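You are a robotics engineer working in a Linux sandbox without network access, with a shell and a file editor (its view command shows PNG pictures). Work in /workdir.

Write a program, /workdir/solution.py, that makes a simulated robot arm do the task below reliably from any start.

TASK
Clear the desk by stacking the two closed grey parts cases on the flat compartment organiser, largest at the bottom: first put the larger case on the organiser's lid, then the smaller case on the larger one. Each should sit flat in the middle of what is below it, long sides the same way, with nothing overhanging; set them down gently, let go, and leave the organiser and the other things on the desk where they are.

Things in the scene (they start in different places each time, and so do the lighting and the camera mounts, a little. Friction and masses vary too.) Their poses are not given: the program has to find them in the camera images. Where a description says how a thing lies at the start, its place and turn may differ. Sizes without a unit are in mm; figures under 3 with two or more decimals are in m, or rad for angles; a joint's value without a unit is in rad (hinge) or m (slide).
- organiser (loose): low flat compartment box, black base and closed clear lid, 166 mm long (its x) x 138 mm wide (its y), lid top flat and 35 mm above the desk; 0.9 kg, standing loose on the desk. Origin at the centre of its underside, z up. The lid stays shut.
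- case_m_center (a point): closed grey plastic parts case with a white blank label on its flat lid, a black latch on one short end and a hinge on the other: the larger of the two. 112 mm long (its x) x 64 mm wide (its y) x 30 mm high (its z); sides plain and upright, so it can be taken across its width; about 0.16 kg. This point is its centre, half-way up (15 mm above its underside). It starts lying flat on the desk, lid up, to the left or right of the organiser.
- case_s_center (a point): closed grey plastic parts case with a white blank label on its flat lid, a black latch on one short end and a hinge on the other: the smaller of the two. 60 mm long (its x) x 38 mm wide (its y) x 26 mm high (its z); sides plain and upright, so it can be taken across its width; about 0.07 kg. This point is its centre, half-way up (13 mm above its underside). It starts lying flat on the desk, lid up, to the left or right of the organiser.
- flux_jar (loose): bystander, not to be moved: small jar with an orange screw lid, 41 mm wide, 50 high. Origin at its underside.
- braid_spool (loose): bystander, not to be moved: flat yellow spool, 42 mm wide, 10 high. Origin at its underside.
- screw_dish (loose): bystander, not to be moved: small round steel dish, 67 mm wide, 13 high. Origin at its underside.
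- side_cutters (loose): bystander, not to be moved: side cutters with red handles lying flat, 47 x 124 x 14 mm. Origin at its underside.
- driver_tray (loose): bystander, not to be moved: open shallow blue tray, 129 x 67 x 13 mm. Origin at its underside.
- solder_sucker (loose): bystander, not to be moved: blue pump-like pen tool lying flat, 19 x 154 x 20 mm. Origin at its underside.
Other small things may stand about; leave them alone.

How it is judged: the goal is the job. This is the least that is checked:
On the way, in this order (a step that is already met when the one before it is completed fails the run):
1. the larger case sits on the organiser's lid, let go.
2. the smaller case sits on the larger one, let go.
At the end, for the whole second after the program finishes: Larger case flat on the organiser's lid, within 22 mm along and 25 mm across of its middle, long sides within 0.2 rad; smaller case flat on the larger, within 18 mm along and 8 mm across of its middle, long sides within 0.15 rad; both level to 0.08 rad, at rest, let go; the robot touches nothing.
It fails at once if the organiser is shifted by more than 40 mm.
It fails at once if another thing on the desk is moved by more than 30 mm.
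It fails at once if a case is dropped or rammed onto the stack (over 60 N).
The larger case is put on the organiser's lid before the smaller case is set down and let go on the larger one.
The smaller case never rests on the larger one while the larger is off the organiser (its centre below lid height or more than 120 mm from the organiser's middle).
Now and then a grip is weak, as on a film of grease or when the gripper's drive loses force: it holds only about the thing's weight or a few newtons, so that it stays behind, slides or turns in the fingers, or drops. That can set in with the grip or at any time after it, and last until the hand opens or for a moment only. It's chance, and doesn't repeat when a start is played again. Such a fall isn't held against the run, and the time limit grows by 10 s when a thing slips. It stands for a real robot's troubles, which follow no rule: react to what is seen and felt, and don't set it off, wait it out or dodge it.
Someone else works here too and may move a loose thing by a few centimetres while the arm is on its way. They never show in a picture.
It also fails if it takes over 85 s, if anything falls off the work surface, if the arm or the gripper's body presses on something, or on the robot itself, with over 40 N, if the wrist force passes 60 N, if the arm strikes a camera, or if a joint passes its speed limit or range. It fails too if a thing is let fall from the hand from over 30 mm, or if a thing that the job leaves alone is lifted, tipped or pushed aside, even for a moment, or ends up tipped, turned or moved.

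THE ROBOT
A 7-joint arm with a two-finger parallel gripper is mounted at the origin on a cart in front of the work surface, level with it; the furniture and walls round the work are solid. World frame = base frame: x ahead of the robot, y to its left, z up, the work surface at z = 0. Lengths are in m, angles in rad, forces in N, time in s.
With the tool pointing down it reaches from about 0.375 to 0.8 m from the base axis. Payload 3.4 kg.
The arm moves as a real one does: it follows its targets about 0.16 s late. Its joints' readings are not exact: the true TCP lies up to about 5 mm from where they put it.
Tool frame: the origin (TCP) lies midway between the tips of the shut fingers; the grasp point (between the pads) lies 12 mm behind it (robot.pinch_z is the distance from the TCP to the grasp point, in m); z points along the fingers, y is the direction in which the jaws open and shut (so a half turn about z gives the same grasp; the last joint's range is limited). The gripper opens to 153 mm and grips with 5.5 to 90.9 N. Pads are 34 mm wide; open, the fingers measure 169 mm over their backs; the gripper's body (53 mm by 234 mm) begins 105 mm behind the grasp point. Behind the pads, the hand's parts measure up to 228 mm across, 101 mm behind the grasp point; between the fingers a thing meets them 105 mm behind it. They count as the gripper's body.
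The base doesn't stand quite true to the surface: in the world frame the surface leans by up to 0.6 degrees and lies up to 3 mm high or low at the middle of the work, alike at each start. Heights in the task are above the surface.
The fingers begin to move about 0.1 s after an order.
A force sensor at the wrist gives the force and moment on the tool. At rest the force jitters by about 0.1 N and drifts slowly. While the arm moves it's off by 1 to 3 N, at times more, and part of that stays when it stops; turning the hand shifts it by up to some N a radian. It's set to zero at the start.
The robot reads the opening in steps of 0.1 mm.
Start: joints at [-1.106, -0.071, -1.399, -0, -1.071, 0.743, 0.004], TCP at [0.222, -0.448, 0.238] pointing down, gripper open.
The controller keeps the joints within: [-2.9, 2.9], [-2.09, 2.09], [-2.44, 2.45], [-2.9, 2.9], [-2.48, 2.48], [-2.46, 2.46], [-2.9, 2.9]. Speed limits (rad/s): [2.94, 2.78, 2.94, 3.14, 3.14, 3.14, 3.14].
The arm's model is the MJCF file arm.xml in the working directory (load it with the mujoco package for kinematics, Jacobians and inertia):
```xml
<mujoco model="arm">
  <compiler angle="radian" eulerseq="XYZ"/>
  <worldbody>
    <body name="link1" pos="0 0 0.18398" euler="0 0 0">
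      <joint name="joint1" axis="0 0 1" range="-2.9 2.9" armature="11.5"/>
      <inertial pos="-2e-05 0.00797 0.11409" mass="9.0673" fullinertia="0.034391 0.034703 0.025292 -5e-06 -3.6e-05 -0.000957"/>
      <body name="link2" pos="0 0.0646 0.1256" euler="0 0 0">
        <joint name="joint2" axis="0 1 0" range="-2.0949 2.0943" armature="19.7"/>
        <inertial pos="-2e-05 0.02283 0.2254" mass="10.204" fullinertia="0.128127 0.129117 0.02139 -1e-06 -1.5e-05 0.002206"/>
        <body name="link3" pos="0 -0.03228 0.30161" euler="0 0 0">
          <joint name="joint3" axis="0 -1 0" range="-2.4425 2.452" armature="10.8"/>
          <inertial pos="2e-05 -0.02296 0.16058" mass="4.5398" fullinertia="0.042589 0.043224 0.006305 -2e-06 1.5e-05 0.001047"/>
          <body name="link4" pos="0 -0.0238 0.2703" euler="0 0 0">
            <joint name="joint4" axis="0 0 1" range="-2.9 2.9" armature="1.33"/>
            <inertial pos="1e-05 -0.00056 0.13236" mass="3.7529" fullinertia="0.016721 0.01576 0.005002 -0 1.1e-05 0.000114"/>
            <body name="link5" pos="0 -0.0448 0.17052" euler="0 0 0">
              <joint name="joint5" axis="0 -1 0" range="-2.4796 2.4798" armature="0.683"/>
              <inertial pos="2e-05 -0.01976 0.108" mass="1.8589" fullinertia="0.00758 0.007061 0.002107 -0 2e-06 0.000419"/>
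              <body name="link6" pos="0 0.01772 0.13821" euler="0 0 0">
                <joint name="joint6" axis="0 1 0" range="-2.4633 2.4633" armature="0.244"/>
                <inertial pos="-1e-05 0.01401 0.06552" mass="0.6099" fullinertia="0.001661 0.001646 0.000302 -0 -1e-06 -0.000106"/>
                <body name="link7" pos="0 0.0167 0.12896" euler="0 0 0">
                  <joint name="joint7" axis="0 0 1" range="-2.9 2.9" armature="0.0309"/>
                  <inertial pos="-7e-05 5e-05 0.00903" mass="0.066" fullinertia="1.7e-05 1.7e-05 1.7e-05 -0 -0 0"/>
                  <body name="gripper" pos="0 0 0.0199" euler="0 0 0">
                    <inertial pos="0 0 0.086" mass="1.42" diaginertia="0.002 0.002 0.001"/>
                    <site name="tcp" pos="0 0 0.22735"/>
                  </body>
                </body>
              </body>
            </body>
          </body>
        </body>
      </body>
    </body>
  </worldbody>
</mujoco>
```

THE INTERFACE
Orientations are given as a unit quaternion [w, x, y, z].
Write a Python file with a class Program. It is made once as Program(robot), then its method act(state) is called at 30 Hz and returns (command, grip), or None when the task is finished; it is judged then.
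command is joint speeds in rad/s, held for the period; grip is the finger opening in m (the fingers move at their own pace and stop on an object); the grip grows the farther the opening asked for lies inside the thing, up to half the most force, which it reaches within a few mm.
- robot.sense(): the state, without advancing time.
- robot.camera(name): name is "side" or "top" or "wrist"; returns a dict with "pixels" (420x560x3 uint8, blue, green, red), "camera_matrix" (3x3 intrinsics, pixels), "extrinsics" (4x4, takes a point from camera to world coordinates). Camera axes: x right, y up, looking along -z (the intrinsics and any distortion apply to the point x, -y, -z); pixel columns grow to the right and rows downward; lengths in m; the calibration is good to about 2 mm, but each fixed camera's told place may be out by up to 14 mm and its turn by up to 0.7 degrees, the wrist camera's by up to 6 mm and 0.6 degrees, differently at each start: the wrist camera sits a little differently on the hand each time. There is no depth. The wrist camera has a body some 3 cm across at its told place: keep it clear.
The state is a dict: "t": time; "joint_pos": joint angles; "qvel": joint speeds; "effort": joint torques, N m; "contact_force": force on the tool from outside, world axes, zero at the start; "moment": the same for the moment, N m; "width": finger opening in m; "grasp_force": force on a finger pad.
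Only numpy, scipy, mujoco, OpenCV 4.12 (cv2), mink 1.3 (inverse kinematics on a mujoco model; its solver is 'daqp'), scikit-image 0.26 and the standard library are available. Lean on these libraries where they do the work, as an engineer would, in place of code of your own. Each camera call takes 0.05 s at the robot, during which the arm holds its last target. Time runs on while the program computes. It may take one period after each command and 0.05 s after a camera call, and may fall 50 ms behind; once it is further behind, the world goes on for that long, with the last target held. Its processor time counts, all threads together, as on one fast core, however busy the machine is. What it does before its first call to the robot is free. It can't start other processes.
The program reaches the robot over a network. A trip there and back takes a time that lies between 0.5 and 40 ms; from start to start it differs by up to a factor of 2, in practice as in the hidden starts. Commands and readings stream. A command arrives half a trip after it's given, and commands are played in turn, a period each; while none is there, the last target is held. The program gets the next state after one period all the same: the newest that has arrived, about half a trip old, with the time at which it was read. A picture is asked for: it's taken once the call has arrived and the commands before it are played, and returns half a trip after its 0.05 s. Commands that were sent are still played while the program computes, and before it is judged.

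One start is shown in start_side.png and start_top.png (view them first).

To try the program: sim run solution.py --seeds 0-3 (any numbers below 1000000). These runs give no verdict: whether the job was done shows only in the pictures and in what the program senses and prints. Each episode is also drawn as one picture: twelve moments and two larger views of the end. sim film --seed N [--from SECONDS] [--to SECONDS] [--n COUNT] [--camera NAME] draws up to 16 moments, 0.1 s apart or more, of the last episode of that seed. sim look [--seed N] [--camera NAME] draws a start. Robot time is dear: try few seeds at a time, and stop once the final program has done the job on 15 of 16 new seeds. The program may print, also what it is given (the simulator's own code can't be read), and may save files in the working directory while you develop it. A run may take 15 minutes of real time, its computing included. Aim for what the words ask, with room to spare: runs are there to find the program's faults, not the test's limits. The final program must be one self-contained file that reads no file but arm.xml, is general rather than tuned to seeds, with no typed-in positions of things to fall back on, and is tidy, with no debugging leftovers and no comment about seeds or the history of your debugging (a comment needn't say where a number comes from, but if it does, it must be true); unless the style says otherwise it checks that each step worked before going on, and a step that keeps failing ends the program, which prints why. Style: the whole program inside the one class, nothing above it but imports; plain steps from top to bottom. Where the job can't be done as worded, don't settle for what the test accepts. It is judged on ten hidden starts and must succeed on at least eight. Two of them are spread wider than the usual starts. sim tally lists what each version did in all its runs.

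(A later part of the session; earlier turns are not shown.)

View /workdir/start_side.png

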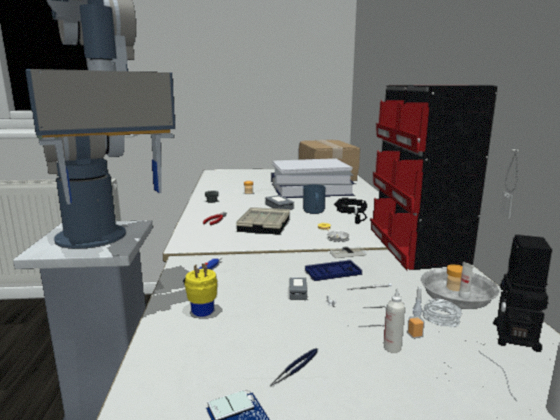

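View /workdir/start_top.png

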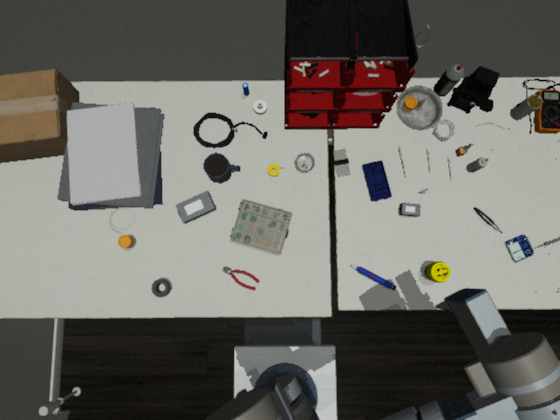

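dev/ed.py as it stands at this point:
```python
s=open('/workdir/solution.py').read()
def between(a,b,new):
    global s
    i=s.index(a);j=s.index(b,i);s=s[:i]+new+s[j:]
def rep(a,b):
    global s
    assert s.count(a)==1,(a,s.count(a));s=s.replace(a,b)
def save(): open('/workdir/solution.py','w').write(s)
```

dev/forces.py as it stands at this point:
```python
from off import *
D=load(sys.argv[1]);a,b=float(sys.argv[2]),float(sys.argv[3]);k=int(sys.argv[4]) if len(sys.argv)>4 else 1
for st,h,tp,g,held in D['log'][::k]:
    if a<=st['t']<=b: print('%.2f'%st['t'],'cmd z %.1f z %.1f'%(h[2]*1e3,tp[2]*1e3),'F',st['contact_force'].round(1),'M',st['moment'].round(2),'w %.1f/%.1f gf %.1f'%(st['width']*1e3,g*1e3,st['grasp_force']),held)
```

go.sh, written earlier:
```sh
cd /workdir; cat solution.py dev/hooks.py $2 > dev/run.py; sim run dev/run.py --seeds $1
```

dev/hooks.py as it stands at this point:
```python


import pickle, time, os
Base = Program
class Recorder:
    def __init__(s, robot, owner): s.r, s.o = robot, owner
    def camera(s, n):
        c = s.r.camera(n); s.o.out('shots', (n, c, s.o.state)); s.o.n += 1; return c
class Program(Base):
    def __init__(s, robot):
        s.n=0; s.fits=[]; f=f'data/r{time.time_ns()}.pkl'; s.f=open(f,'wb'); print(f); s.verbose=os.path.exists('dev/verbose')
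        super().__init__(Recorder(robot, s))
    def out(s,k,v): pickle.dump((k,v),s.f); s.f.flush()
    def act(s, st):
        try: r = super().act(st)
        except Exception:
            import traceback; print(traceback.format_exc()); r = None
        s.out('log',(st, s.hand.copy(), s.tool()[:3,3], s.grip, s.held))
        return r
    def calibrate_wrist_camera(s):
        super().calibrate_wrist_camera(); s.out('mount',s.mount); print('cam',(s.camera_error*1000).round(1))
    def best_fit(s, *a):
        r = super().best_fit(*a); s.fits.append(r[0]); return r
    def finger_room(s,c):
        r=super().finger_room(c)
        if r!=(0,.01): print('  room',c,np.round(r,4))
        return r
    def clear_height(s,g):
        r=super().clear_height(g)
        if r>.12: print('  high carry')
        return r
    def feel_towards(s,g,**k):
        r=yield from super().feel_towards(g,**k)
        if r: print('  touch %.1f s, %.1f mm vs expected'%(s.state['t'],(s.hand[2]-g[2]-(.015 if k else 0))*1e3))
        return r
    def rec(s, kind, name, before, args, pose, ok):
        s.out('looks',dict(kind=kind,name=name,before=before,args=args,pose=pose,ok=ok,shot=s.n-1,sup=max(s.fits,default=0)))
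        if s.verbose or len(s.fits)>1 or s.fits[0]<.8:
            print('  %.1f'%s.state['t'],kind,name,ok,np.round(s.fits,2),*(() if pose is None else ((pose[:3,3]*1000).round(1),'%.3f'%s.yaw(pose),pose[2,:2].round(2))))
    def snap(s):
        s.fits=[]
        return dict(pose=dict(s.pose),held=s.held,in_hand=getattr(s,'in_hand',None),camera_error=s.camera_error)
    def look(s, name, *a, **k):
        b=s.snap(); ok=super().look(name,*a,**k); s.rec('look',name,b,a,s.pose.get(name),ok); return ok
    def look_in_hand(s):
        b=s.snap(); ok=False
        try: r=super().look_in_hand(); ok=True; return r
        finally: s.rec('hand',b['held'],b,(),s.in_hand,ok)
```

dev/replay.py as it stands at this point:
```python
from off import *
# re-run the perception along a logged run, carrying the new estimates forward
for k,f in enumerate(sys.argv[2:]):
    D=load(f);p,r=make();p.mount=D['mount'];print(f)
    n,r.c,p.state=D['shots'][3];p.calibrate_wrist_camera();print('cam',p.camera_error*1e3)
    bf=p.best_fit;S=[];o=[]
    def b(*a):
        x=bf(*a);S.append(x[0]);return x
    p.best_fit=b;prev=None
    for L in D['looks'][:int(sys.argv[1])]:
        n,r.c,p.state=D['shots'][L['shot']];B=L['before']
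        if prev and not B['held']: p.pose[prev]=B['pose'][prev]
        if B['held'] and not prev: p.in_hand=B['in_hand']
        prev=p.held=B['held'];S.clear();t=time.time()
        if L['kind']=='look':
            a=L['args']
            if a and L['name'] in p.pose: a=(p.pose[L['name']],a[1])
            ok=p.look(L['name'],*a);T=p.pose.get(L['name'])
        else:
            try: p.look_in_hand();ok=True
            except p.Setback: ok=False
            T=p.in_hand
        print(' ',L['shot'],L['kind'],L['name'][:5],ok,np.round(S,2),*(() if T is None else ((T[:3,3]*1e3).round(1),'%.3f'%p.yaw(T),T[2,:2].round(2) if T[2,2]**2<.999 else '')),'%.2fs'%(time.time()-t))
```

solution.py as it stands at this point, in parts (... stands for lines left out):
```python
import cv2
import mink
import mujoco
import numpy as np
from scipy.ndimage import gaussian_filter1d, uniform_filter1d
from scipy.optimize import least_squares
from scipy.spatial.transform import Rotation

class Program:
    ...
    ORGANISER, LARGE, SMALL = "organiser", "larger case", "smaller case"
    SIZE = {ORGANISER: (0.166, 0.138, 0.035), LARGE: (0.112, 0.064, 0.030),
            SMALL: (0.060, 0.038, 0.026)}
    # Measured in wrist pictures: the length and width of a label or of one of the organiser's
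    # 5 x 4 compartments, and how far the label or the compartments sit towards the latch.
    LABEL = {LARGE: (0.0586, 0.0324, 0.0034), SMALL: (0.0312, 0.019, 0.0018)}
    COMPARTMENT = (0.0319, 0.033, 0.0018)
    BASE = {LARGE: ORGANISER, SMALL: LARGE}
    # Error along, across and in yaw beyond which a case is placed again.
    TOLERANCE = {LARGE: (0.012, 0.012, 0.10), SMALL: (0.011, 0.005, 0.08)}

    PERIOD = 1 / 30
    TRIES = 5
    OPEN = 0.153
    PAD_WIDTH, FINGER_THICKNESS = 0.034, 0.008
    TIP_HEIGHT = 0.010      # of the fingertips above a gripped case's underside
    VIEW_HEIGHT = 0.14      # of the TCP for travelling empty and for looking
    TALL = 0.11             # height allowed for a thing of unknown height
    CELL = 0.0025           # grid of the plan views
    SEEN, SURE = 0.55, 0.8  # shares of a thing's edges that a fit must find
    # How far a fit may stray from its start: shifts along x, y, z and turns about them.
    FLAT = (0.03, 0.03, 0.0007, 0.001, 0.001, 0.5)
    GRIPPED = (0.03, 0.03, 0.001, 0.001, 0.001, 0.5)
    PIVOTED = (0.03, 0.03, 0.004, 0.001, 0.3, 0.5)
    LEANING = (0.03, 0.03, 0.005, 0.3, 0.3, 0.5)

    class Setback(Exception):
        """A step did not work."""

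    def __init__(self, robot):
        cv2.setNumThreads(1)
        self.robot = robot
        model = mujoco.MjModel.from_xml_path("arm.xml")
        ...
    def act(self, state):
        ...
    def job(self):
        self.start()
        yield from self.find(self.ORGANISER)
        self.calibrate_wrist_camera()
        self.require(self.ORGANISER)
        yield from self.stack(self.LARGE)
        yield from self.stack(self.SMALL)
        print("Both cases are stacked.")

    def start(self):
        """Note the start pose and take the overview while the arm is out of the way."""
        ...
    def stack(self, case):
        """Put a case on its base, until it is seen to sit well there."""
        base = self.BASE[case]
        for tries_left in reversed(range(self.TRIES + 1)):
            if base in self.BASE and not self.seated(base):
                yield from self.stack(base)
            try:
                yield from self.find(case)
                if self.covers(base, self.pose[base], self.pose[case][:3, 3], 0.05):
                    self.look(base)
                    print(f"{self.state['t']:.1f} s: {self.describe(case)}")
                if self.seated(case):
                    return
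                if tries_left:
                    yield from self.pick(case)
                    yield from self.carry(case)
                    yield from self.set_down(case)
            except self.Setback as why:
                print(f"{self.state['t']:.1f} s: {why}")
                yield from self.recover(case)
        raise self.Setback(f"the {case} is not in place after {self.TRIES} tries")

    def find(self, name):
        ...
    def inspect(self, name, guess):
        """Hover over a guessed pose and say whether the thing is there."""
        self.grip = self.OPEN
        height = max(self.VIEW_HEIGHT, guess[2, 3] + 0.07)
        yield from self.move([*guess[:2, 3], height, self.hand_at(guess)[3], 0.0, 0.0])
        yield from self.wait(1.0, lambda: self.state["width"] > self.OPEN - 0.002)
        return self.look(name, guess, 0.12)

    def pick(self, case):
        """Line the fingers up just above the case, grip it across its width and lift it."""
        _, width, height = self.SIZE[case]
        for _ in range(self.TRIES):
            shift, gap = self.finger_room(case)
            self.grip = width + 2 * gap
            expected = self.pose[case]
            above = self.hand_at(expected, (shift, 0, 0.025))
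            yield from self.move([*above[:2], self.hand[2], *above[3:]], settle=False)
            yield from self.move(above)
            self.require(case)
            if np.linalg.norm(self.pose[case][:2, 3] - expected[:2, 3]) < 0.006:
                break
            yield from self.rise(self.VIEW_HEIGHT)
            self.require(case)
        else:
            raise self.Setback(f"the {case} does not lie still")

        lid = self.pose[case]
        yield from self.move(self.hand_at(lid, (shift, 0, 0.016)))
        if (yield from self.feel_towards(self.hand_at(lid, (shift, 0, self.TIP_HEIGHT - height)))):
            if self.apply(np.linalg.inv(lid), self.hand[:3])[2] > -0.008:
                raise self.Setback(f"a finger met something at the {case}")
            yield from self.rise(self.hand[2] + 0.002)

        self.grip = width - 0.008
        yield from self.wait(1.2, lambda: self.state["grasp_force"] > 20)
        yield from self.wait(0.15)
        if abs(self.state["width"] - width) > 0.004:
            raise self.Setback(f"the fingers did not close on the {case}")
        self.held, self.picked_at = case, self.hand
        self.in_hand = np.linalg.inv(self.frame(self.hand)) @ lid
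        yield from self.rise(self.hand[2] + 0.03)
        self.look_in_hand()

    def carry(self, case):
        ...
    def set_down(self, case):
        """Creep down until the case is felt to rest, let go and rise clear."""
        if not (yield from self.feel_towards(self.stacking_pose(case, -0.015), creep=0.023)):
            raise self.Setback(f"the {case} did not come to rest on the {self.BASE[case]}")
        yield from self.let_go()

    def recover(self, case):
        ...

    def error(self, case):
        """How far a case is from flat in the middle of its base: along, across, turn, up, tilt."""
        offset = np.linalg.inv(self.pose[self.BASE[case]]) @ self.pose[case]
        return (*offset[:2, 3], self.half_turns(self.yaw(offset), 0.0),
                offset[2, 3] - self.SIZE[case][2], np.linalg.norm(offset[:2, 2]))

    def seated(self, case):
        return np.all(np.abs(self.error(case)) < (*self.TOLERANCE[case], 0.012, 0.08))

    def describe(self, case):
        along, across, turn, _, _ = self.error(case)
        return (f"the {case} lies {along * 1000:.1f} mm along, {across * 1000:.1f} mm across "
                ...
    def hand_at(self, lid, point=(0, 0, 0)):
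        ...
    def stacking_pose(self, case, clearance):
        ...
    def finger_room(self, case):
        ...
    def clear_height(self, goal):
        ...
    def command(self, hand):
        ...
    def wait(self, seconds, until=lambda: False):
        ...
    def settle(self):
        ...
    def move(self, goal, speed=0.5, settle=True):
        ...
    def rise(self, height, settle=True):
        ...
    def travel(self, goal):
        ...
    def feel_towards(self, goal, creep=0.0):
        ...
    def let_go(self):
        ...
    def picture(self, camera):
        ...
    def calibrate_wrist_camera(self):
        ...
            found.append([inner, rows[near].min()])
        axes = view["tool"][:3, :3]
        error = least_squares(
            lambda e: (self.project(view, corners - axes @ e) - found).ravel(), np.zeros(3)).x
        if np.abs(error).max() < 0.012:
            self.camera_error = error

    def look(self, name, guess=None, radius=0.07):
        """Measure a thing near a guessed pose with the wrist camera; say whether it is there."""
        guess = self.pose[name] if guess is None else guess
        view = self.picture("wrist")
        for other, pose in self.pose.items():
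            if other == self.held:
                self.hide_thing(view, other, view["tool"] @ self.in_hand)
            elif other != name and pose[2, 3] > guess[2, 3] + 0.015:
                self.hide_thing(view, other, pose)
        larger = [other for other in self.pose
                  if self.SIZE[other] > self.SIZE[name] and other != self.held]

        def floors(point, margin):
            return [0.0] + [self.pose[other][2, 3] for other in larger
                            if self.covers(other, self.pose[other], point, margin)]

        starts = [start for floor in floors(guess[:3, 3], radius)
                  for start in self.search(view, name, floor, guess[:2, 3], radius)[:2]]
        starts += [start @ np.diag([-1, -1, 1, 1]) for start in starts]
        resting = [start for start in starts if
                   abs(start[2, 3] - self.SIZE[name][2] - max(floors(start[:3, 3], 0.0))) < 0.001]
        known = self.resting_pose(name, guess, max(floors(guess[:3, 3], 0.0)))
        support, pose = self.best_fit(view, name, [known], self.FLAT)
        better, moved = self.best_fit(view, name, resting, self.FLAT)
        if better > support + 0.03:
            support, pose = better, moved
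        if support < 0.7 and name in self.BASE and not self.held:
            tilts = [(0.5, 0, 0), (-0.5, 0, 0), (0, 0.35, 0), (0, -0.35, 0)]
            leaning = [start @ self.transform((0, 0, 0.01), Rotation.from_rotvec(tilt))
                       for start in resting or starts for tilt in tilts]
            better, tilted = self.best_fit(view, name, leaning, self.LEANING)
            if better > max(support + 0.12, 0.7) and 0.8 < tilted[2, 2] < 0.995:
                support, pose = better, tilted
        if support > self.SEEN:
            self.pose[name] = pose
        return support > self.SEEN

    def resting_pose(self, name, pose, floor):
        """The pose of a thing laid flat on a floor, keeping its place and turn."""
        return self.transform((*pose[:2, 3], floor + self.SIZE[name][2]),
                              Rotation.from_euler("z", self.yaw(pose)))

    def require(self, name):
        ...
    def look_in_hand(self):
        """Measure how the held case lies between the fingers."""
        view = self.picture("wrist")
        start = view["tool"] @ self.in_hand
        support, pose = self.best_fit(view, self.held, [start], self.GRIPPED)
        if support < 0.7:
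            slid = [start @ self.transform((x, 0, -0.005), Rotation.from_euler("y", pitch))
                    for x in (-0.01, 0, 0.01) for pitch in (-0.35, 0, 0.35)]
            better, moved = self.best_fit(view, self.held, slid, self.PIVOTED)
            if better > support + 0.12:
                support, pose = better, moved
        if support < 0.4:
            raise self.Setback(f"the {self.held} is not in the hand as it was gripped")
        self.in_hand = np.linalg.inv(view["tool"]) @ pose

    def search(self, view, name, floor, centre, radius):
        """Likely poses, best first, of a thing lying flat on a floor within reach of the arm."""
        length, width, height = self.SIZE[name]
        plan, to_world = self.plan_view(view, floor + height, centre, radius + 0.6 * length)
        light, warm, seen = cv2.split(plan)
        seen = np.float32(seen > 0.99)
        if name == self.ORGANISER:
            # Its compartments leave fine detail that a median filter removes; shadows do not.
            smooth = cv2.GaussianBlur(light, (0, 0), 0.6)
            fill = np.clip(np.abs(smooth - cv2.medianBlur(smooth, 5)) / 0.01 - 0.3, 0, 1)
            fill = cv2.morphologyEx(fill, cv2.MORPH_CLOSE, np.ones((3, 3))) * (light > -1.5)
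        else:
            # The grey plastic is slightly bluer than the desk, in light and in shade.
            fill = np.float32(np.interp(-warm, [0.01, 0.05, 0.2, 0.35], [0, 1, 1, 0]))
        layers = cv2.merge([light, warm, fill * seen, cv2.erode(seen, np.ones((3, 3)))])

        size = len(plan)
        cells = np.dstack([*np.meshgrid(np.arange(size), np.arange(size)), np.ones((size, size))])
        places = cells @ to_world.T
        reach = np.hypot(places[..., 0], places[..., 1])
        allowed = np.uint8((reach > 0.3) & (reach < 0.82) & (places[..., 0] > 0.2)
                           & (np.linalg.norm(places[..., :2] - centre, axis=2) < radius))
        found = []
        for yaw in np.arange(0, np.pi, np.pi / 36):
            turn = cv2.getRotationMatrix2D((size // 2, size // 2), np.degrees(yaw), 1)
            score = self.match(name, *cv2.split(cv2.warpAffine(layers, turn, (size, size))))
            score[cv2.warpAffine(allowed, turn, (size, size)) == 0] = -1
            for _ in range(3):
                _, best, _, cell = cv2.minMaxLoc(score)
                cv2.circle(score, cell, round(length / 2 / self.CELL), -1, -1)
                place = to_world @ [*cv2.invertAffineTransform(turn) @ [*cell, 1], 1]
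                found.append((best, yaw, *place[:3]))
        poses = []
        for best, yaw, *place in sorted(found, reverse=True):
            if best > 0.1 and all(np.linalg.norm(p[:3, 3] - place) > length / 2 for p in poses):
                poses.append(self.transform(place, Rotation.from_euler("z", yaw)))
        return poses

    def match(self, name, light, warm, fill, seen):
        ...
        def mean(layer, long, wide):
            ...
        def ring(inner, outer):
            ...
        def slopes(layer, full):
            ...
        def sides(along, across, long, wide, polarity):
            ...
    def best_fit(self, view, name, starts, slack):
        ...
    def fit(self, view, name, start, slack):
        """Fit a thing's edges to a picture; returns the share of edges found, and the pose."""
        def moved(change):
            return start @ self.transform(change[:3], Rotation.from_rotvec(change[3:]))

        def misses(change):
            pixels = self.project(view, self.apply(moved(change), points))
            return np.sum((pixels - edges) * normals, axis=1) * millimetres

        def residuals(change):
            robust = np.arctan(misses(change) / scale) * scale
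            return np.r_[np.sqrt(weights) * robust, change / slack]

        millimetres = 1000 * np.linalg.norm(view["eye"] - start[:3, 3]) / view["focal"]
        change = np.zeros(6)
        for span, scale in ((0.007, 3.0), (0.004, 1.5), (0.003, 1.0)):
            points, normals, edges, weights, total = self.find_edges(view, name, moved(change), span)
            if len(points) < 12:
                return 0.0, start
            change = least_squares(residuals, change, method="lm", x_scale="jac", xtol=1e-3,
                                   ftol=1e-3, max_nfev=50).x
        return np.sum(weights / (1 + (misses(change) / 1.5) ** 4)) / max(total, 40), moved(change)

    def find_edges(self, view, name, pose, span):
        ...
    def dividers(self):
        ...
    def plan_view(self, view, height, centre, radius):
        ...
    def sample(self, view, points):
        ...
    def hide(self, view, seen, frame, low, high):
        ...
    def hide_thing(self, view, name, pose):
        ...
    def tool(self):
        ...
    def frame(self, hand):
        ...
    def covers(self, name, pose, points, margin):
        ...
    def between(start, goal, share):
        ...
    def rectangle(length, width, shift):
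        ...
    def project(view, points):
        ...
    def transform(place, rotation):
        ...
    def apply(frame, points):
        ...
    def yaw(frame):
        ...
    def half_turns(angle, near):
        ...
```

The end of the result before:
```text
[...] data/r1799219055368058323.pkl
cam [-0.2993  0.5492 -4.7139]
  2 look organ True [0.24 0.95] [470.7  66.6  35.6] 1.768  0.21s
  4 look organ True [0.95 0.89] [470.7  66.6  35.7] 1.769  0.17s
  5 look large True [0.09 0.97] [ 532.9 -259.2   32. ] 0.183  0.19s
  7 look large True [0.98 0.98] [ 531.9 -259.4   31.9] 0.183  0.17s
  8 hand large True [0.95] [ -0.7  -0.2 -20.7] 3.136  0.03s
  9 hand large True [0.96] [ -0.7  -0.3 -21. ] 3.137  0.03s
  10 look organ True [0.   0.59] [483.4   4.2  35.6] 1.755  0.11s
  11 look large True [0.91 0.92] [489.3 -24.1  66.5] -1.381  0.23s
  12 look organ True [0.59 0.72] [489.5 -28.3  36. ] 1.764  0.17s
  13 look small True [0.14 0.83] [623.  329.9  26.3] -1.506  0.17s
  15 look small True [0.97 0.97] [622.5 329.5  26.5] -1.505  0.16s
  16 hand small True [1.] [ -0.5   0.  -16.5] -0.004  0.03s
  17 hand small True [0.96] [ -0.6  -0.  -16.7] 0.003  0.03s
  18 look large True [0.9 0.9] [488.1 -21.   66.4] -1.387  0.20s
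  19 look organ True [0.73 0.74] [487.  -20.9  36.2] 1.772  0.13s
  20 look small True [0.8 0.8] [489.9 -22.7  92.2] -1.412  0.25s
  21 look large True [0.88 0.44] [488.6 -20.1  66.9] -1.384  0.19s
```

```bash
cd /workdir; python - <<'E'
import sys; sys.path.insert(0,'dev')
from ed import *
rep("import cv2\n","from collections import namedtuple\n\nimport cv2\n")
rep("    SEEN, SURE = 0.55, 0.8  # shares of a thing's edges that a fit must find\n","")
rep("    class Setback(",'''    # Edges found less edges missed, the share found of those in sight, and the fitted pose.
    Fit = namedtuple("Fit", "evidence share pose", defaults=(-np.inf, 0.0, None))

    class Setback(''')
between("        starts = [start for floor","    def resting_pose",'''        starts = [start for floor in floors(guess[:3, 3], radius)
                  for start in self.search(view, name, floor, guess[:2, 3], radius)[:1]]
        starts += [start @ np.diag([-1, -1, 1, 1]) for start in starts]
        resting = [start for start in starts if
                   abs(start[2, 3] - self.SIZE[name][2] - max(floors(start[:3, 3], 0.0))) < 0.001]
        known = self.resting_pose(name, guess, max(floors(guess[:3, 3], 0.0)))
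        best = self.improve(self.Fit(), view, name, [known], self.FLAT)
        best = self.improve(best, view, name, resting, self.FLAT, margin=6)
        if best.share < 0.7 and name in self.LABEL and not self.held:
            tilts = [(0.5, 0, 0), (-0.5, 0, 0), (0, 0.35, 0), (0, -0.35, 0)]
            leaning = [start @ self.transform((0, 0, 0.01), Rotation.from_rotvec(tilt))
                       for start in starts for tilt in tilts]
            tilted = self.improve(best, view, name, leaning, self.LEANING, margin=30)
            if tilted.share > 0.7 and 0.75 < tilted.pose[2, 2] < 0.995:
                best = tilted
        if best.share > 0.6:
            self.pose[name] = best.pose
        return best.share > 0.6

''')
between('        support, pose = self.best_fit(view, self.held, [start]','    def search','''        best = self.improve(self.Fit(), view, self.held, [start], self.GRIPPED)
        if best.share < 0.7:
            slid = [start @ self.transform((x, 0, -0.005), Rotation.from_euler("y", pitch))
                    for x in (-0.012, 0, 0.012) for pitch in (-0.35, 0, 0.35)]
            best = self.improve(best, view, self.held, slid, self.PIVOTED, margin=25)
        if best.share < 0.4:
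            raise self.Setback(f"the {self.held} is not in the hand as it was gripped")
        self.in_hand = np.linalg.inv(view["tool"]) @ best.pose

''')
between("    def best_fit","        def moved",'''    def improve(self, fit, view, name, starts, slack, margin=0):
        """The best fit from the start poses if it beats a given fit by a margin, else that fit."""
        best = max((self.fit(view, name, start, slack) for start in starts),
                   key=lambda other: other.evidence, default=fit)
        return best if best.evidence > fit.evidence + margin else fit

    def fit(self, view, name, start, slack):
        """Fit a thing's edges to a picture, from a start pose."""
''')
rep("                return 0.0, start\n","                return self.Fit()\n")
rep("        return np.sum(weights / (1 + (misses(change) / 1.5) ** 4)) / max(total, 40), moved(change)",'''        found = np.sum(weights / (1 + (misses(change) / 1.5) ** 4))
        return self.Fit(found - 1.5 * (total - found), found / max(total, 45), moved(change))''')
rep("Edges found less edges missed, the share","The weight of evidence, the share of edges")
rep("the share of edges found of those in sight, and the fitted pose.","the share of the edges in sight that was found, and the pose.")
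rep("        yield from self.move([*guess[:2, 3], height, self.hand_at(guess)[3], 0.0, 0.0])\n",'''        yaw = self.hand_at(guess)[3]
        # Standing off along the tool's x keeps the hand's body from hiding the far end.
        place = guess[:2, 3] + 0.025 * np.array([np.cos(yaw), np.sin(yaw)])
        yield from self.move([*place, height, yaw, 0.0, 0.0])
''')
rep("expected[:2, 3]) < 0.006","expected[:2, 3]) < 0.009")
rep("self.stacking_pose(case, -0.015), creep=0.023","self.stacking_pose(case, -0.015), creep=0.025")
save()
s=open('dev/hooks.py').read()
s=s.replace('''    def best_fit(s, *a):
        r = super().best_fit(*a); s.fits.append(r[0]); return r''','''    def improve(s, *a, **k):
        r = super().improve(*a, **k); s.fits.append(r.share); return r''').replace("len(s.fits)>1 or s.fits[0]<.8","len(s.fits)>2 or s.fits[-1]<.75").replace("max(s.fits,default=0)","s.fits[-1]")
open('dev/hooks.py','w').write(s)
s=open('dev/replay.py').read()
s=s.replace("best_fit","improve").replace("def b(*a)","def b(*a,**k)").replace("bf(*a);S.append(x[0])","bf(*a,**k);S.extend([x[1],x[0]/100])")
open('dev/replay.py','w').write(s)
E
python dev/replay.py 18 data/r* | cut -c1-100 | grep -v hand
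```

```text
data/r1799218752381129022.pkl
cam [-4.3187 -2.7207  3.3849]
  2 look organ True [0.72 0.4  0.92 1.08] [408.6 135.5  35.6] -0.232  0.13s
  4 look organ True [0.92 1.07 0.92 1.07] [408.7 135.5  35.5] -0.233  0.11s
  5 look large True [ 0.11 -2.05  0.95  1.46] [ 519.7 -305.8   31.3] 1.199  0.13s
  7 look large True [0.97 1.41 0.97 1.41] [ 518.9 -305.3   31.4] 1.198  0.11s
  10 look organ True [0.94 0.46 0.94 0.46] [408.2 135.6  35.3] -0.232  0.12s
  11 look large True [0.94 1.44 0.94 1.44] [410.6 135.9  65.3] -0.232  0.14s
  12 look organ True [0.92 0.58 0.92 0.58] [409.1 135.   35.6] -0.232  0.12s
  13 look small True [ 0.12 -2.02  0.95  1.45] [410.3 400.4  26.1] 1.144  0.11s
  15 look small True [0.99 1.62 0.99 1.62] [409.9 399.8  25.6] 1.145  0.10s
  18 look large True [0.98 0.93 0.98 0.93] [410.2 136.   65.7] -0.232  0.13s
  19 look small True [0.85 1.05 0.85 1.05] [413.2 137.6  91.6] -0.220  0.14s
  20 look large True [0.93 0.46 0.93 0.46] [410.3 136.2  65.6] -0.233  0.13s
data/r1799219055088943449.pkl
cam [-5.4733  1.8263 -0.8309]
  2 look organ True [0.75 0.52 0.91 1.06] [477.3  82.6  36.2] -1.199  0.14s
  4 look organ True [0.91 1.07 0.91 1.07] [477.3  82.6  36.1] -1.199  0.11s
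  5 look large True [ 0.34 -1.11  0.92  1.35] [ 458.7 -309.3   31.2] 1.007  0.13s
  7 look large True [0.9  1.15 0.9  1.15] [ 458.4 -308.9   31.9] 1.015  0.11s
  10 look organ True [0.88 0.45 0.88 0.45] [476.6  82.9  35.8] -1.193  0.11s
  11 look large True [0.92 1.36 0.92 1.36] [476.8  83.3  66.9] 1.950  0.16s
  12 look organ True [0.91 0.5  0.91 0.5 ] [476.7  82.6  36.4] -1.201  0.11s
  13 look small True [0.76 0.67 0.9  1.26] [427.8 233.8  26.3] -2.739  0.18s
  15 look small True [0.95 1.48 0.95 1.48] [427.  233.6  26.6] -2.746  0.10s
  18 look large True [0.92 0.8  0.92 0.8 ] [475.5  85.9  66.8] 1.939  0.14s
  19 look organ True [0.71 0.14 0.78 0.22] [474.6  85.5  36.5] 1.944  0.12s
  20 look small True [0.91 1.29 0.93 1.37] [475.9  89.7  93.3] -1.191  0.17s
  21 look large True [0.89 0.41 0.89 0.41] [476.6  85.   67.6] 1.944  0.13s
  23 look small True [0.91 1.29 0.91 1.29] [475.2  89.9  94.2] -1.193  0.13s
data/r1799219055252817709.pkl
cam [-1.541  0.181  1.903]
  2 look organ True [ 0.47 -0.41  0.86  0.81] [424.3  70.1  36.5] -1.123  0.13s
  4 look organ True [0.86 0.78 0.86 0.78] [424.3  70.   36.5] -1.124  0.11s
  5 look large True [ 0.05 -2.33  0.97  1.43] [ 511.5 -278.2   31.6] -0.864  0.12s
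  7 look large True [0.95 1.34 0.95 1.34] [ 511.4 -278.7   32.4] -0.864  0.11s
  10 look organ True [0.72 0.17 0.77 0.26] [425.2  68.6  35.2] 2.017  0.11s
  11 look large True [0.91 1.31 0.91 1.31] [425.8  70.9  66.3] -1.129  0.16s
  12 look organ True [0.62 0.03 0.72 0.18] [423.9  70.1  36.4] -1.126  0.11s
  13 look small True [ 0.28 -1.36  0.94  1.44] [360.8 408.8  26.7] 2.437  0.12s
  15 look small True [0.93 1.37 0.93 1.37] [360.4 407.7  26.4] 2.439  0.10s
  18 look large True [0.99 0.94 0.99 0.94] [425.9  70.6  66.6] -1.131  0.14s
  19 look organ True [0.72 0.14 0.72 0.14] [424.1  70.5  36.2] -1.120  0.13s
  20 look small True [0.73 0.56 0.73 0.56] [426.5  71.7  92.8] 2.006  0.18s
  21 look large True [0.92 0.44 0.92 0.44] [426.2  71.6  66.3] -1.126  0.14s
  23 look small True [0.89 1.21 0.89 1.21] [426.   71.7  93.1] 2.018  0.14s
data/r1799219055268202189.pkl
cam [ 2.6995  1.999  -4.4694]
  2 look organ True [0.86 0.79 0.86 0.79] [434.8 114.2  36.5] 2.323  0.15s
  4 look organ True [0.87 0.83 0.87 0.83] [434.8 114.3  36.5] 2.323  0.12s
  5 look large True [0.94 1.43 0.94 1.43] [523.9 321.9  30.9] 2.781  0.13s
  7 look large True [0.91 0.95 0.91 0.95] [523.3 321.4  30.8] 2.780  0.11s
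  8 look large True [0.92 1.36 0.92 1.36] [523.9 321.8  30.9] 2.779  0.11s
  10 look large True [0.91 0.95 0.91 0.95] [523.2 321.4  30.8] 2.780  0.11s
  11 look large True [0.92 1.34 0.92 1.34] [523.8 321.8  30.9] 2.779  0.10s
  13 look large True [0.91 0.94 0.93 1.  ] [516.6 323.9  30.5] -0.359  0.10s
  14 look large True [0.82 0.92 0.91 1.32] [523.9 321.8  30.9] 2.780  0.10s
  16 look large True [0.9  0.93 0.93 0.99] [516.6 323.9  30.5] -0.362  0.10s
  17 look large True [0.82 0.93 0.92 1.33] [523.9 321.8  30.9] 2.780  0.10s
  19 look large True [0.91 0.94 0.91 0.94] [523.2 321.4  30.8] 2.781  0.10s
  22 look organ True [0.74 0.22 0.74 0.22] [434.4 115.2  35.7] 2.321  0.11s
  23 look large True [0.96 1.4  0.96 1.4 ] [437.  120.7  67.1] 2.329  0.16s
  24 look organ True [0.72 0.15 0.72 0.15] [434.6 114.6  36. ] 2.336  0.11s
  25 look small False [ 0.2  -1.68  0.35 -1.06  0.46 -0.59] 0.35s
data/r1799219055368058323.pkl
cam [-0.2993  0.5492 -4.7139]
  2 look organ True [ 0.24 -1.1   0.83  0.71] [488.6 -24.6  36.7] -1.380  0.14s
  4 look organ True [0.83 0.7  0.83 0.7 ] [488.6 -24.6  36.8] -1.380  0.11s
  5 look large True [ 0.09 -2.16  0.97  1.55] [ 532.9 -259.2   32. ] 0.183  0.13s
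  7 look large True [0.98 1.43 0.98 1.43] [ 531.9 -259.4   31.9] 0.183  0.11s
  10 look organ True [0.77 0.27 0.82 0.35] [489.3 -27.4  35.6] 1.761  0.12s
  11 look large True [0.91 1.3  0.91 1.3 ] [489.3 -24.1  66.5] -1.380  0.17s
  12 look organ True [0.72 0.18 0.72 0.18] [489.4 -28.3  36. ] 1.765  0.12s
  13 look small True [ 0.14 -1.91  0.83  0.98] [623.  329.9  26.3] -1.506  0.11s
  15 look small True [0.97 1.56 0.97 1.56] [622.5 329.5  26.5] -1.505  0.10s
  18 look large True [0.9  0.78 0.9  0.78] [488.1 -21.   66.4] -1.386  0.14s
  19 look organ True [0.73 0.16 0.73 0.16] [487.  -20.9  36.3] 1.771  0.12s
  20 look small True [0.8  0.83 0.8  0.83] [489.9 -22.7  92.2] -1.412  0.17s
  21 look large True [0.88 0.39 0.88 0.39] [488.6 -20.1  66.9] -1.384  0.13s
```

```bash
cd /workdir; python - <<'E'
import sys; sys.path.insert(0,'dev')
from ed import *
rep('''    def look(self, name, guess=None, radius=0.07):
        """Measure a thing near a guessed pose with the wrist camera; say whether it is there."""
        guess = self.pose[name] if guess is None else guess
''','''    def look(self, name, guess=None):
        """Measure a thing with the wrist camera and say whether it is there.

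        A guess starts a wide search. Without one, the thing is sought near its last pose with
        its latch at the same end, which a partly hidden view could not tell afresh.
        """
        afresh = guess is not None
        guess, radius = (guess, 0.12) if afresh else (self.pose[name], 0.07)
''')
rep("        starts += [start @ np.diag([-1, -1, 1, 1]) for start in starts]\n","""        starts += [start @ np.diag([-1, -1, 1, 1]) for start in starts]
        starts = [start for start in starts if afresh or start[:3, 0] @ guess[:3, 0] > 0]
""")
rep("return self.look(name, guess, 0.12)","return self.look(name, guess)")
rep("{LARGE: (0.012, 0.012, 0.10)","{LARGE: (0.013, 0.013, 0.10)")
rep('''        yield from self.stack(self.SMALL)
''','''        yield from self.stack(self.SMALL)
        self.look(self.ORGANISER)
        if not self.seated(self.LARGE):
            raise self.Setback(self.describe(self.LARGE))
''')
between("        for tries_left in","        raise self.Setback(f\"the {case} is not in place",'''        for tries_left in reversed(range(self.TRIES + 1)):
            if base in self.BASE and not self.seated(base) and not self.on_base(case):
                yield from self.stack(base)
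            try:
                yield from self.find(case)
                if self.on_base(case):
                    self.look(base)
                    print(f"{self.state['t']:.1f} s: {self.describe(case)}")
                    if self.seated(case):
                        return
                    if self.state["t"] > self.LAST_REDO:
                        break
                if tries_left:
                    yield from self.pick(case)
                    yield from self.carry(case)
                    yield from self.set_down(case)
            except self.Setback as why:
                print(f"{self.state['t']:.1f} s: {why}")
                yield from self.recover(case)
''')
rep('''is not in place after {self.TRIES} tries")''','''is not in place, with no tries or no time left")''')
rep("    OPEN = 0.153\n","    LAST_REDO = 70.0        # latest time at which a placed case is taken up again\n    OPEN = 0.153\n")
rep("    def seated(",'''    def on_base(self, case):
        base = self.BASE[case]
        return case in self.pose and self.covers(base, self.pose[base], self.pose[case][:3, 3], 0.0)

    def seated(''')
save()
s=open('dev/replay.py').read()
s=s.replace("a=(p.pose[L['name']],a[1])","a=(p.pose[L['name']],)").replace("a=L['args']","a=L['args'][:1]")
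open('dev/replay.py','w').write(s)
E
python dev/forces.py data/r1799219055268202189.pkl 36.1 37.3;  python dev/forces.py data/r1799219055268202189.pkl 84.7 85.7; rm dev/verbose; bash dev/go.sh 2,3,5
```

```text
36.11 cmd z 12.8 z 12.9 F [ 0.2  0.  -0.2] M [ 0.   -0.01 -0.  ] w 58.0/30.0 gf 0.0 None
36.14 cmd z 12.8 z 12.9 F [ 0.1  0.1 -0. ] M [ 0.   -0.01  0.01] w 58.0/30.0 gf 0.0 None
36.17 cmd z 12.8 z 12.9 F [ 0.1  0.1 -0. ] M [ 0.   -0.01  0.01] w 55.5/30.0 gf 0.0 None
36.21 cmd z 12.8 z 12.9 F [ 0.1 -0.  -0. ] M [-0.   -0.02  0.01] w 50.5/30.0 gf 0.0 None
36.24 cmd z 12.8 z 12.9 F [ 0.1 -0.   0.1] M [ 0.   -0.01  0.01] w 44.2/30.0 gf 0.0 None
36.27 cmd z 12.8 z 12.9 F [1.  0.4 0.7] M [ 0.07 -0.09 -0.03] w 37.9/30.0 gf 14.5 None
36.31 cmd z 12.8 z 13.0 F [0.1 0.1 0.1] M [0.01 0.02 0.01] w 37.8/30.0 gf 45.4 None
36.34 cmd z 12.8 z 12.9 F [-0.1  0.1  0.2] M [ 0.02  0.01 -0.  ] w 37.8/30.0 gf 45.4 None
36.38 cmd z 12.8 z 12.9 F [ 0.  -0.   0.2] M [ 0.03 -0.    0.  ] w 37.8/30.0 gf 45.4 None
36.41 cmd z 12.8 z 12.9 F [-0.   0.   0.1] M [0.03 0.01 0.02] w 37.8/30.0 gf 45.4 None
36.44 cmd z 12.9 z 13.0 F [0.1 0.2 0.2] M [0.04 0.01 0.01] w 37.9/30.0 gf 34.1 smaller case
36.48 cmd z 13.4 z 12.9 F [-0.   0.1  0.9] M [ 0.04 -0.01  0.  ] w 37.9/30.0 gf 10.8 smaller case
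36.51 cmd z 14.6 z 12.9 F [0.1 0.  0.3] M [ 0.   -0.03  0.01] w 37.9/30.0 gf 3.7 smaller case
36.54 cmd z 16.5 z 12.9 F [ 0.2 -0.1  0.3] M [ 0.   -0.03  0.01] w 37.9/30.0 gf 2.6 smaller case
36.58 cmd z 19.1 z 12.9 F [ 0.1 -0.1  0.2] M [ 0.   -0.04  0.01] w 37.9/30.0 gf 2.4 smaller case
36.61 cmd z 22.4 z 12.9 F [ 0.1 -0.3 -0.4] M [-0.01  0.01  0.01] w 37.9/30.0 gf 2.3 smaller case
36.64 cmd z 26.0 z 13.1 F [ 0.2 -0.1 -0.6] M [ 0.03 -0.1  -0.  ] w 37.9/30.0 gf 2.3 smaller case
36.67 cmd z 29.7 z 13.8 F [ 0.3 -0.4 -1. ] M [ 0.03 -0.08 -0.  ] w 37.9/30.0 gf 2.3 smaller case
36.71 cmd z 33.3 z 15.0 F [-0.2 -0.4 -1.3] M [ 0.02 -0.07 -0.  ] w 37.9/30.0 gf 2.3 smaller case
36.74 cmd z 36.5 z 17.0 F [-0.5 -0.  -1.4] M [ 0.04 -0.05 -0.  ] w 37.9/30.0 gf 2.3 smaller case
36.77 cmd z 39.2 z 19.6 F [-0.5 -0.2 -1.1] M [ 0.04 -0.03 -0.  ] w 37.9/30.0 gf 2.3 smaller case
36.81 cmd z 41.1 z 22.9 F [-1.1 -1.4 -0.8] M [-0.02  0.06 -0.  ] w 37.9/30.0 gf 2.3 smaller case
36.84 cmd z 42.3 z 26.7 F [-1.2 -0.3 -0.9] M [-0.01  0.06  0.  ] w 37.9/30.0 gf 2.3 smaller case
36.88 cmd z 42.7 z 30.7 F [-0.3 -0.3 -0.4] M [-0.01  0.05 -0.  ] w 37.9/30.0 gf 2.3 smaller case
36.91 cmd z 42.8 z 34.6 F [-0.1 -0.3  0.3] M [ 0.01 -0.    0.01] w 34.6/30.0 gf 0.0 smaller case
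36.94 cmd z 42.8 z 38.1 F [ 0.4 -0.6  0.9] M [ 0.   -0.01 -0.  ] w 32.2/46.2 gf 0.0 None
36.98 cmd z 42.8 z 41.0 F [0.3 0.2 1. ] M [-0.   -0.02  0.01] w 31.2/46.2 gf 0.0 None
37.01 cmd z 42.8 z 43.1 F [ 0.6 -0.2  1.5] M [-0.01 -0.02  0.01] w 30.6/46.2 gf 0.0 None
37.04 cmd z 42.8 z 44.3 F [ 0.2 -0.5  0.9] M [-0.01 -0.04  0.  ] w 30.3/46.2 gf 0.0 None
37.08 cmd z 42.8 z 44.7 F [ 0.7 -0.2  0.6] M [-0.01 -0.03  0.01] w 32.8/46.2 gf 0.0 None
37.11 cmd z 42.8 z 44.6 F [ 0.1 -0.4 -0.5] M [ 0.02 -0.01 -0.01] w 37.8/46.2 gf 0.0 None
37.14 cmd z 42.8 z 44.4 F [ 0.  -0.1 -0.1] M [ 0.01 -0.   -0.  ] w 42.0/46.2 gf 0.0 None
37.17 cmd z 42.9 z 44.1 F [-0.1 -0.  -0.1] M [ 0.01  0.   -0.  ] w 44.1/46.2 gf 0.0 None
37.21 cmd z 43.4 z 43.9 F [-0.2 -0.1  0.1] M [ 0.01 -0.    0.01] w 45.1/46.2 gf 0.0 None
37.24 cmd z 44.5 z 43.6 F [-0.4 -0.2  0.4] M [0.01 0.01 0.  ] w 45.8/46.2 gf 0.0 None
37.27 cmd z 46.4 z 43.3 F [-0.1 -0.3  0.2] M [-0.    0.01  0.01] w 46.0/46.2 gf 0.0 None
84.72 cmd z 12.9 z 13.0 F [-0.2 -0.   0.1] M [ 0.    0.01 -0.  ] w 50.5/30.0 gf 0.0 None
84.76 cmd z 12.9 z 13.0 F [-0.1 -0.   0.3] M [ 0.    0.01 -0.  ] w 44.2/30.0 gf 0.0 None
84.79 cmd z 12.9 z 13.0 F [0.8 0.3 1.1] M [ 0.08 -0.1  -0.04] w 37.9/30.0 gf 14.9 None
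84.83 cmd z 12.9 z 12.9 F [-0.1  0.1  0.3] M [ 0.04 -0.01 -0.01] w 37.8/30.0 gf 45.4 None
84.86 cmd z 12.9 z 12.9 F [-0.1  0.1  0.4] M [ 0.04 -0.02 -0.  ] w 37.8/30.0 gf 45.4 None
84.89 cmd z 12.9 z 12.9 F [-0.   0.1  0.5] M [ 0.05 -0.01 -0.  ] w 37.8/30.0 gf 45.4 None
84.92 cmd z 12.9 z 12.9 F [-0.1  0.1  0.5] M [ 0.04 -0.01  0.  ] w 37.8/30.0 gf 45.4 None
84.96 cmd z 12.9 z 13.0 F [-0.   0.1  0.5] M [ 0.04 -0.02  0.01] w 37.8/30.0 gf 45.4 smaller case
84.99 cmd z 13.4 z 13.0 F [-0.1  0.3  0.6] M [ 0.06  0.01 -0.  ] w 37.9/30.0 gf 34.1 smaller case
85.03 cmd z 14.6 z 13.0 F [-0.3  0.1  0.7] M [ 0.03  0.01 -0.  ] w 37.9/30.0 gf 10.8 smaller case
85.06 cmd z 16.5 z 12.9 F [-0.1 -0.1  0.5] M [ 0. -0. -0.] w 37.9/30.0 gf 4.1 smaller case
85.09 cmd z 19.2 z 13.0 F [-0.1 -0.1  0.3] M [ 0. -0. -0.] w 37.9/30.0 gf 3.1 smaller case
85.12 cmd z 22.4 z 13.0 F [-0.1 -0.1 -0.4] M [-0.02  0.01 -0.  ] w 37.9/30.0 gf 2.9 smaller case
85.16 cmd z 26.0 z 13.2 F [ 0.5 -0.3 -0.6] M [ 0.01 -0.07 -0.  ] w 37.9/30.0 gf 2.8 smaller case
85.19 cmd z 29.7 z 13.8 F [ 0.2 -0.6 -0.7] M [ 0.02 -0.06  0.  ] w 37.9/30.0 gf 2.8 smaller case
85.22 cmd z 33.3 z 15.1 F [ 0.3  0.  -2. ] M [ 0.03 -0.07 -0.  ] w 37.9/30.0 gf 2.8 smaller case
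85.26 cmd z 36.6 z 17.0 F [-0.6 -0.1 -1. ] M [ 0.04 -0.05 -0.  ] w 37.9/30.0 gf 2.8 smaller case
85.29 cmd z 39.2 z 19.6 F [-0.4  0.7 -0.7] M [ 0.03 -0.03 -0.  ] w 37.9/30.0 gf 2.8 smaller case
85.33 cmd z 41.1 z 23.0 F [-0.5 -0.6 -1. ] M [-0.01  0.06  0.  ] w 37.9/30.0 gf 2.8 smaller case
85.36 cmd z 42.3 z 26.7 F [-0.5 -0.8 -0.8] M [ 0.    0.07 -0.01] w 37.9/30.0 gf 2.8 smaller case
85.39 cmd z 42.8 z 30.7 F [ 0.2 -0.4 -0.2] M [-0.    0.06 -0.  ] w 37.9/30.0 gf 2.8 smaller case
85.42 cmd z 42.9 z 34.6 F [ 0.4 -0.4  0.8] M [ 0.01 -0.01  0.  ] w 34.5/30.0 gf 0.0 smaller case
85.46 cmd z 42.9 z 38.1 F [1.2 0.4 0.8] M [ 0.01 -0.01 -0.01] w 32.2/46.2 gf 0.0 None
85.49 cmd z 42.9 z 41.0 F [ 0.5 -1.   0.5] M [-0.01 -0.01 -0.  ] w 31.0/46.2 gf 0.0 None
85.53 cmd z 42.9 z 43.1 F [ 0.2 -0.7  0.2] M [-0.01 -0.03  0.  ] w 30.6/46.2 gf 0.0 None
85.56 cmd z 42.9 z 44.3 F [ 0.2 -0.1  0.8] M [-0.01 -0.03 -0.01] w 30.3/46.2 gf 0.0 None
85.59 cmd z 42.9 z 44.8 F [0.2 0.1 0.7] M [ 0.   -0.03 -0.  ] w 32.8/46.2 gf 0.0 None
85.62 cmd z 42.9 z 44.7 F [-0.3 -0.3 -0.3] M [0.01 0.   0.  ] w 37.8/46.2 gf 0.0 None
85.66 cmd z 42.9 z 44.5 F [-0.3 -0.2 -0.2] M [ 0.    0.01 -0.  ] w 42.0/46.2 gf 0.0 None
85.69 cmd z 42.9 z 44.1 F [-0.2  0.2 -0.6] M [ 0.01  0.01 -0.  ] w 44.1/46.2 gf 0.0 None
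seed 2: ran (38.11 s, 2.54 s of it while the program computed)
  peaks (forces smoothed over 0.04 s; joint_speed as a share of its limit): {'wrist_N': 12.76, 'joint_speed': 0.65}; upsets: ['case_m was moved 19 mm at 1.9 s']
  printed:
    data/r1799219534806677796.pkl
    cam [-5.5  1.8 -0.8]
      11.4 hand larger case True [0.63 0.63] [ -2.6  -0.3 -20.9] -0.004 [ 0. -0.]
      touch 18.1 s, -0.5 mm vs expected
    20.2 s: the larger case lies -5.9 mm along, 1.0 mm across and -0.005 rad from the middle of the organiser
      31.1 look organiser True [0.72 0.72] [473.4  87.9  35.7] -1.209 [-0.  0.]
      touch 34.3 s, 1.7 mm vs expected
    36.4 s: the smaller case lies -7.9 mm along, 0.8 mm across and -0.008 rad from the middle of the larger case
      36.4 look organiser False [0.53 0.53] [473.4  87.9  35.7] -1.209 [-0.  0.]
    Both cases are stacked.
seed 3: ran (36.89 s, 2.27 s of it while the program computed)
  peaks (forces smoothed over 0.04 s; joint_speed as a share of its limit): {'wrist_N': 14.47, 'joint_speed': 0.38}; upsets: ['case_m was moved 25 mm at 1.5 s']
  printed:
    data/r1799219534814148705.pkl
    cam [-1.5  0.2  1.9]
      14.2 look organiser True [0.73 0.73] [423.7  71.4  35.9] -1.122 [ 0. -0.]
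      touch 17.4 s, 0.8 mm vs expected
    19.6 s: the larger case lies 0.2 mm along, 1.7 mm across and -0.006 rad from the middle of the organiser
      29.9 look organiser True [0.7 0.7] [424.4  70.2  36. ] -1.121 [ 0. -0.]
      touch 33.1 s, 2.1 mm vs expected
    35.2 s: the smaller case lies 0.6 mm along, 0.6 mm across and 0.001 rad from the middle of the larger case
      35.2 look organiser True [0.75 0.75] [424.   71.9  36.8] -1.117 [-0. -0.]
    Both cases are stacked.
seed 5: ran (40.27 s, 2.51 s of it while the program computed)
  peaks (forces smoothed over 0.04 s; joint_speed as a share of its limit): {'wrist_N': 14.53, 'joint_speed': 0.39}
  printed:
    data/r1799219534748015779.pkl
    cam [ 2.7  2.  -4.5]
      13.1 look organiser True [0.73 0.73] [432.2 117.5  36.3] -0.819 [ 0. -0.]
      touch 16.1 s, 2.2 mm vs expected
    18.3 s: the larger case lies 0.2 mm along, 0.9 mm across and -0.000 rad from the middle of the organiser
      20.7 look smaller case False [0.29 0.4  0.48]
      32.8 look organiser False [0.57 0.57] [432.2 117.5  37. ] -0.815 [-0. -0.]
      touch 36.6 s, -2.7 mm vs expected
    38.6 s: the smaller case lies -0.8 mm along, -0.8 mm across and 0.017 rad from the middle of the larger case
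      38.6 look organiser True [0.74 0.74] [432.3 117.6  36.9] -0.817 [-0. -0.]
    Both cases are stacked.
seed 2 drawn, picture: /workdir/pics/film_12_2.png
seed 3 drawn, picture: /workdir/pics/film_12_3.png
seed 5 drawn, picture: /workdir/pics/film_12_5.png
3 run
```

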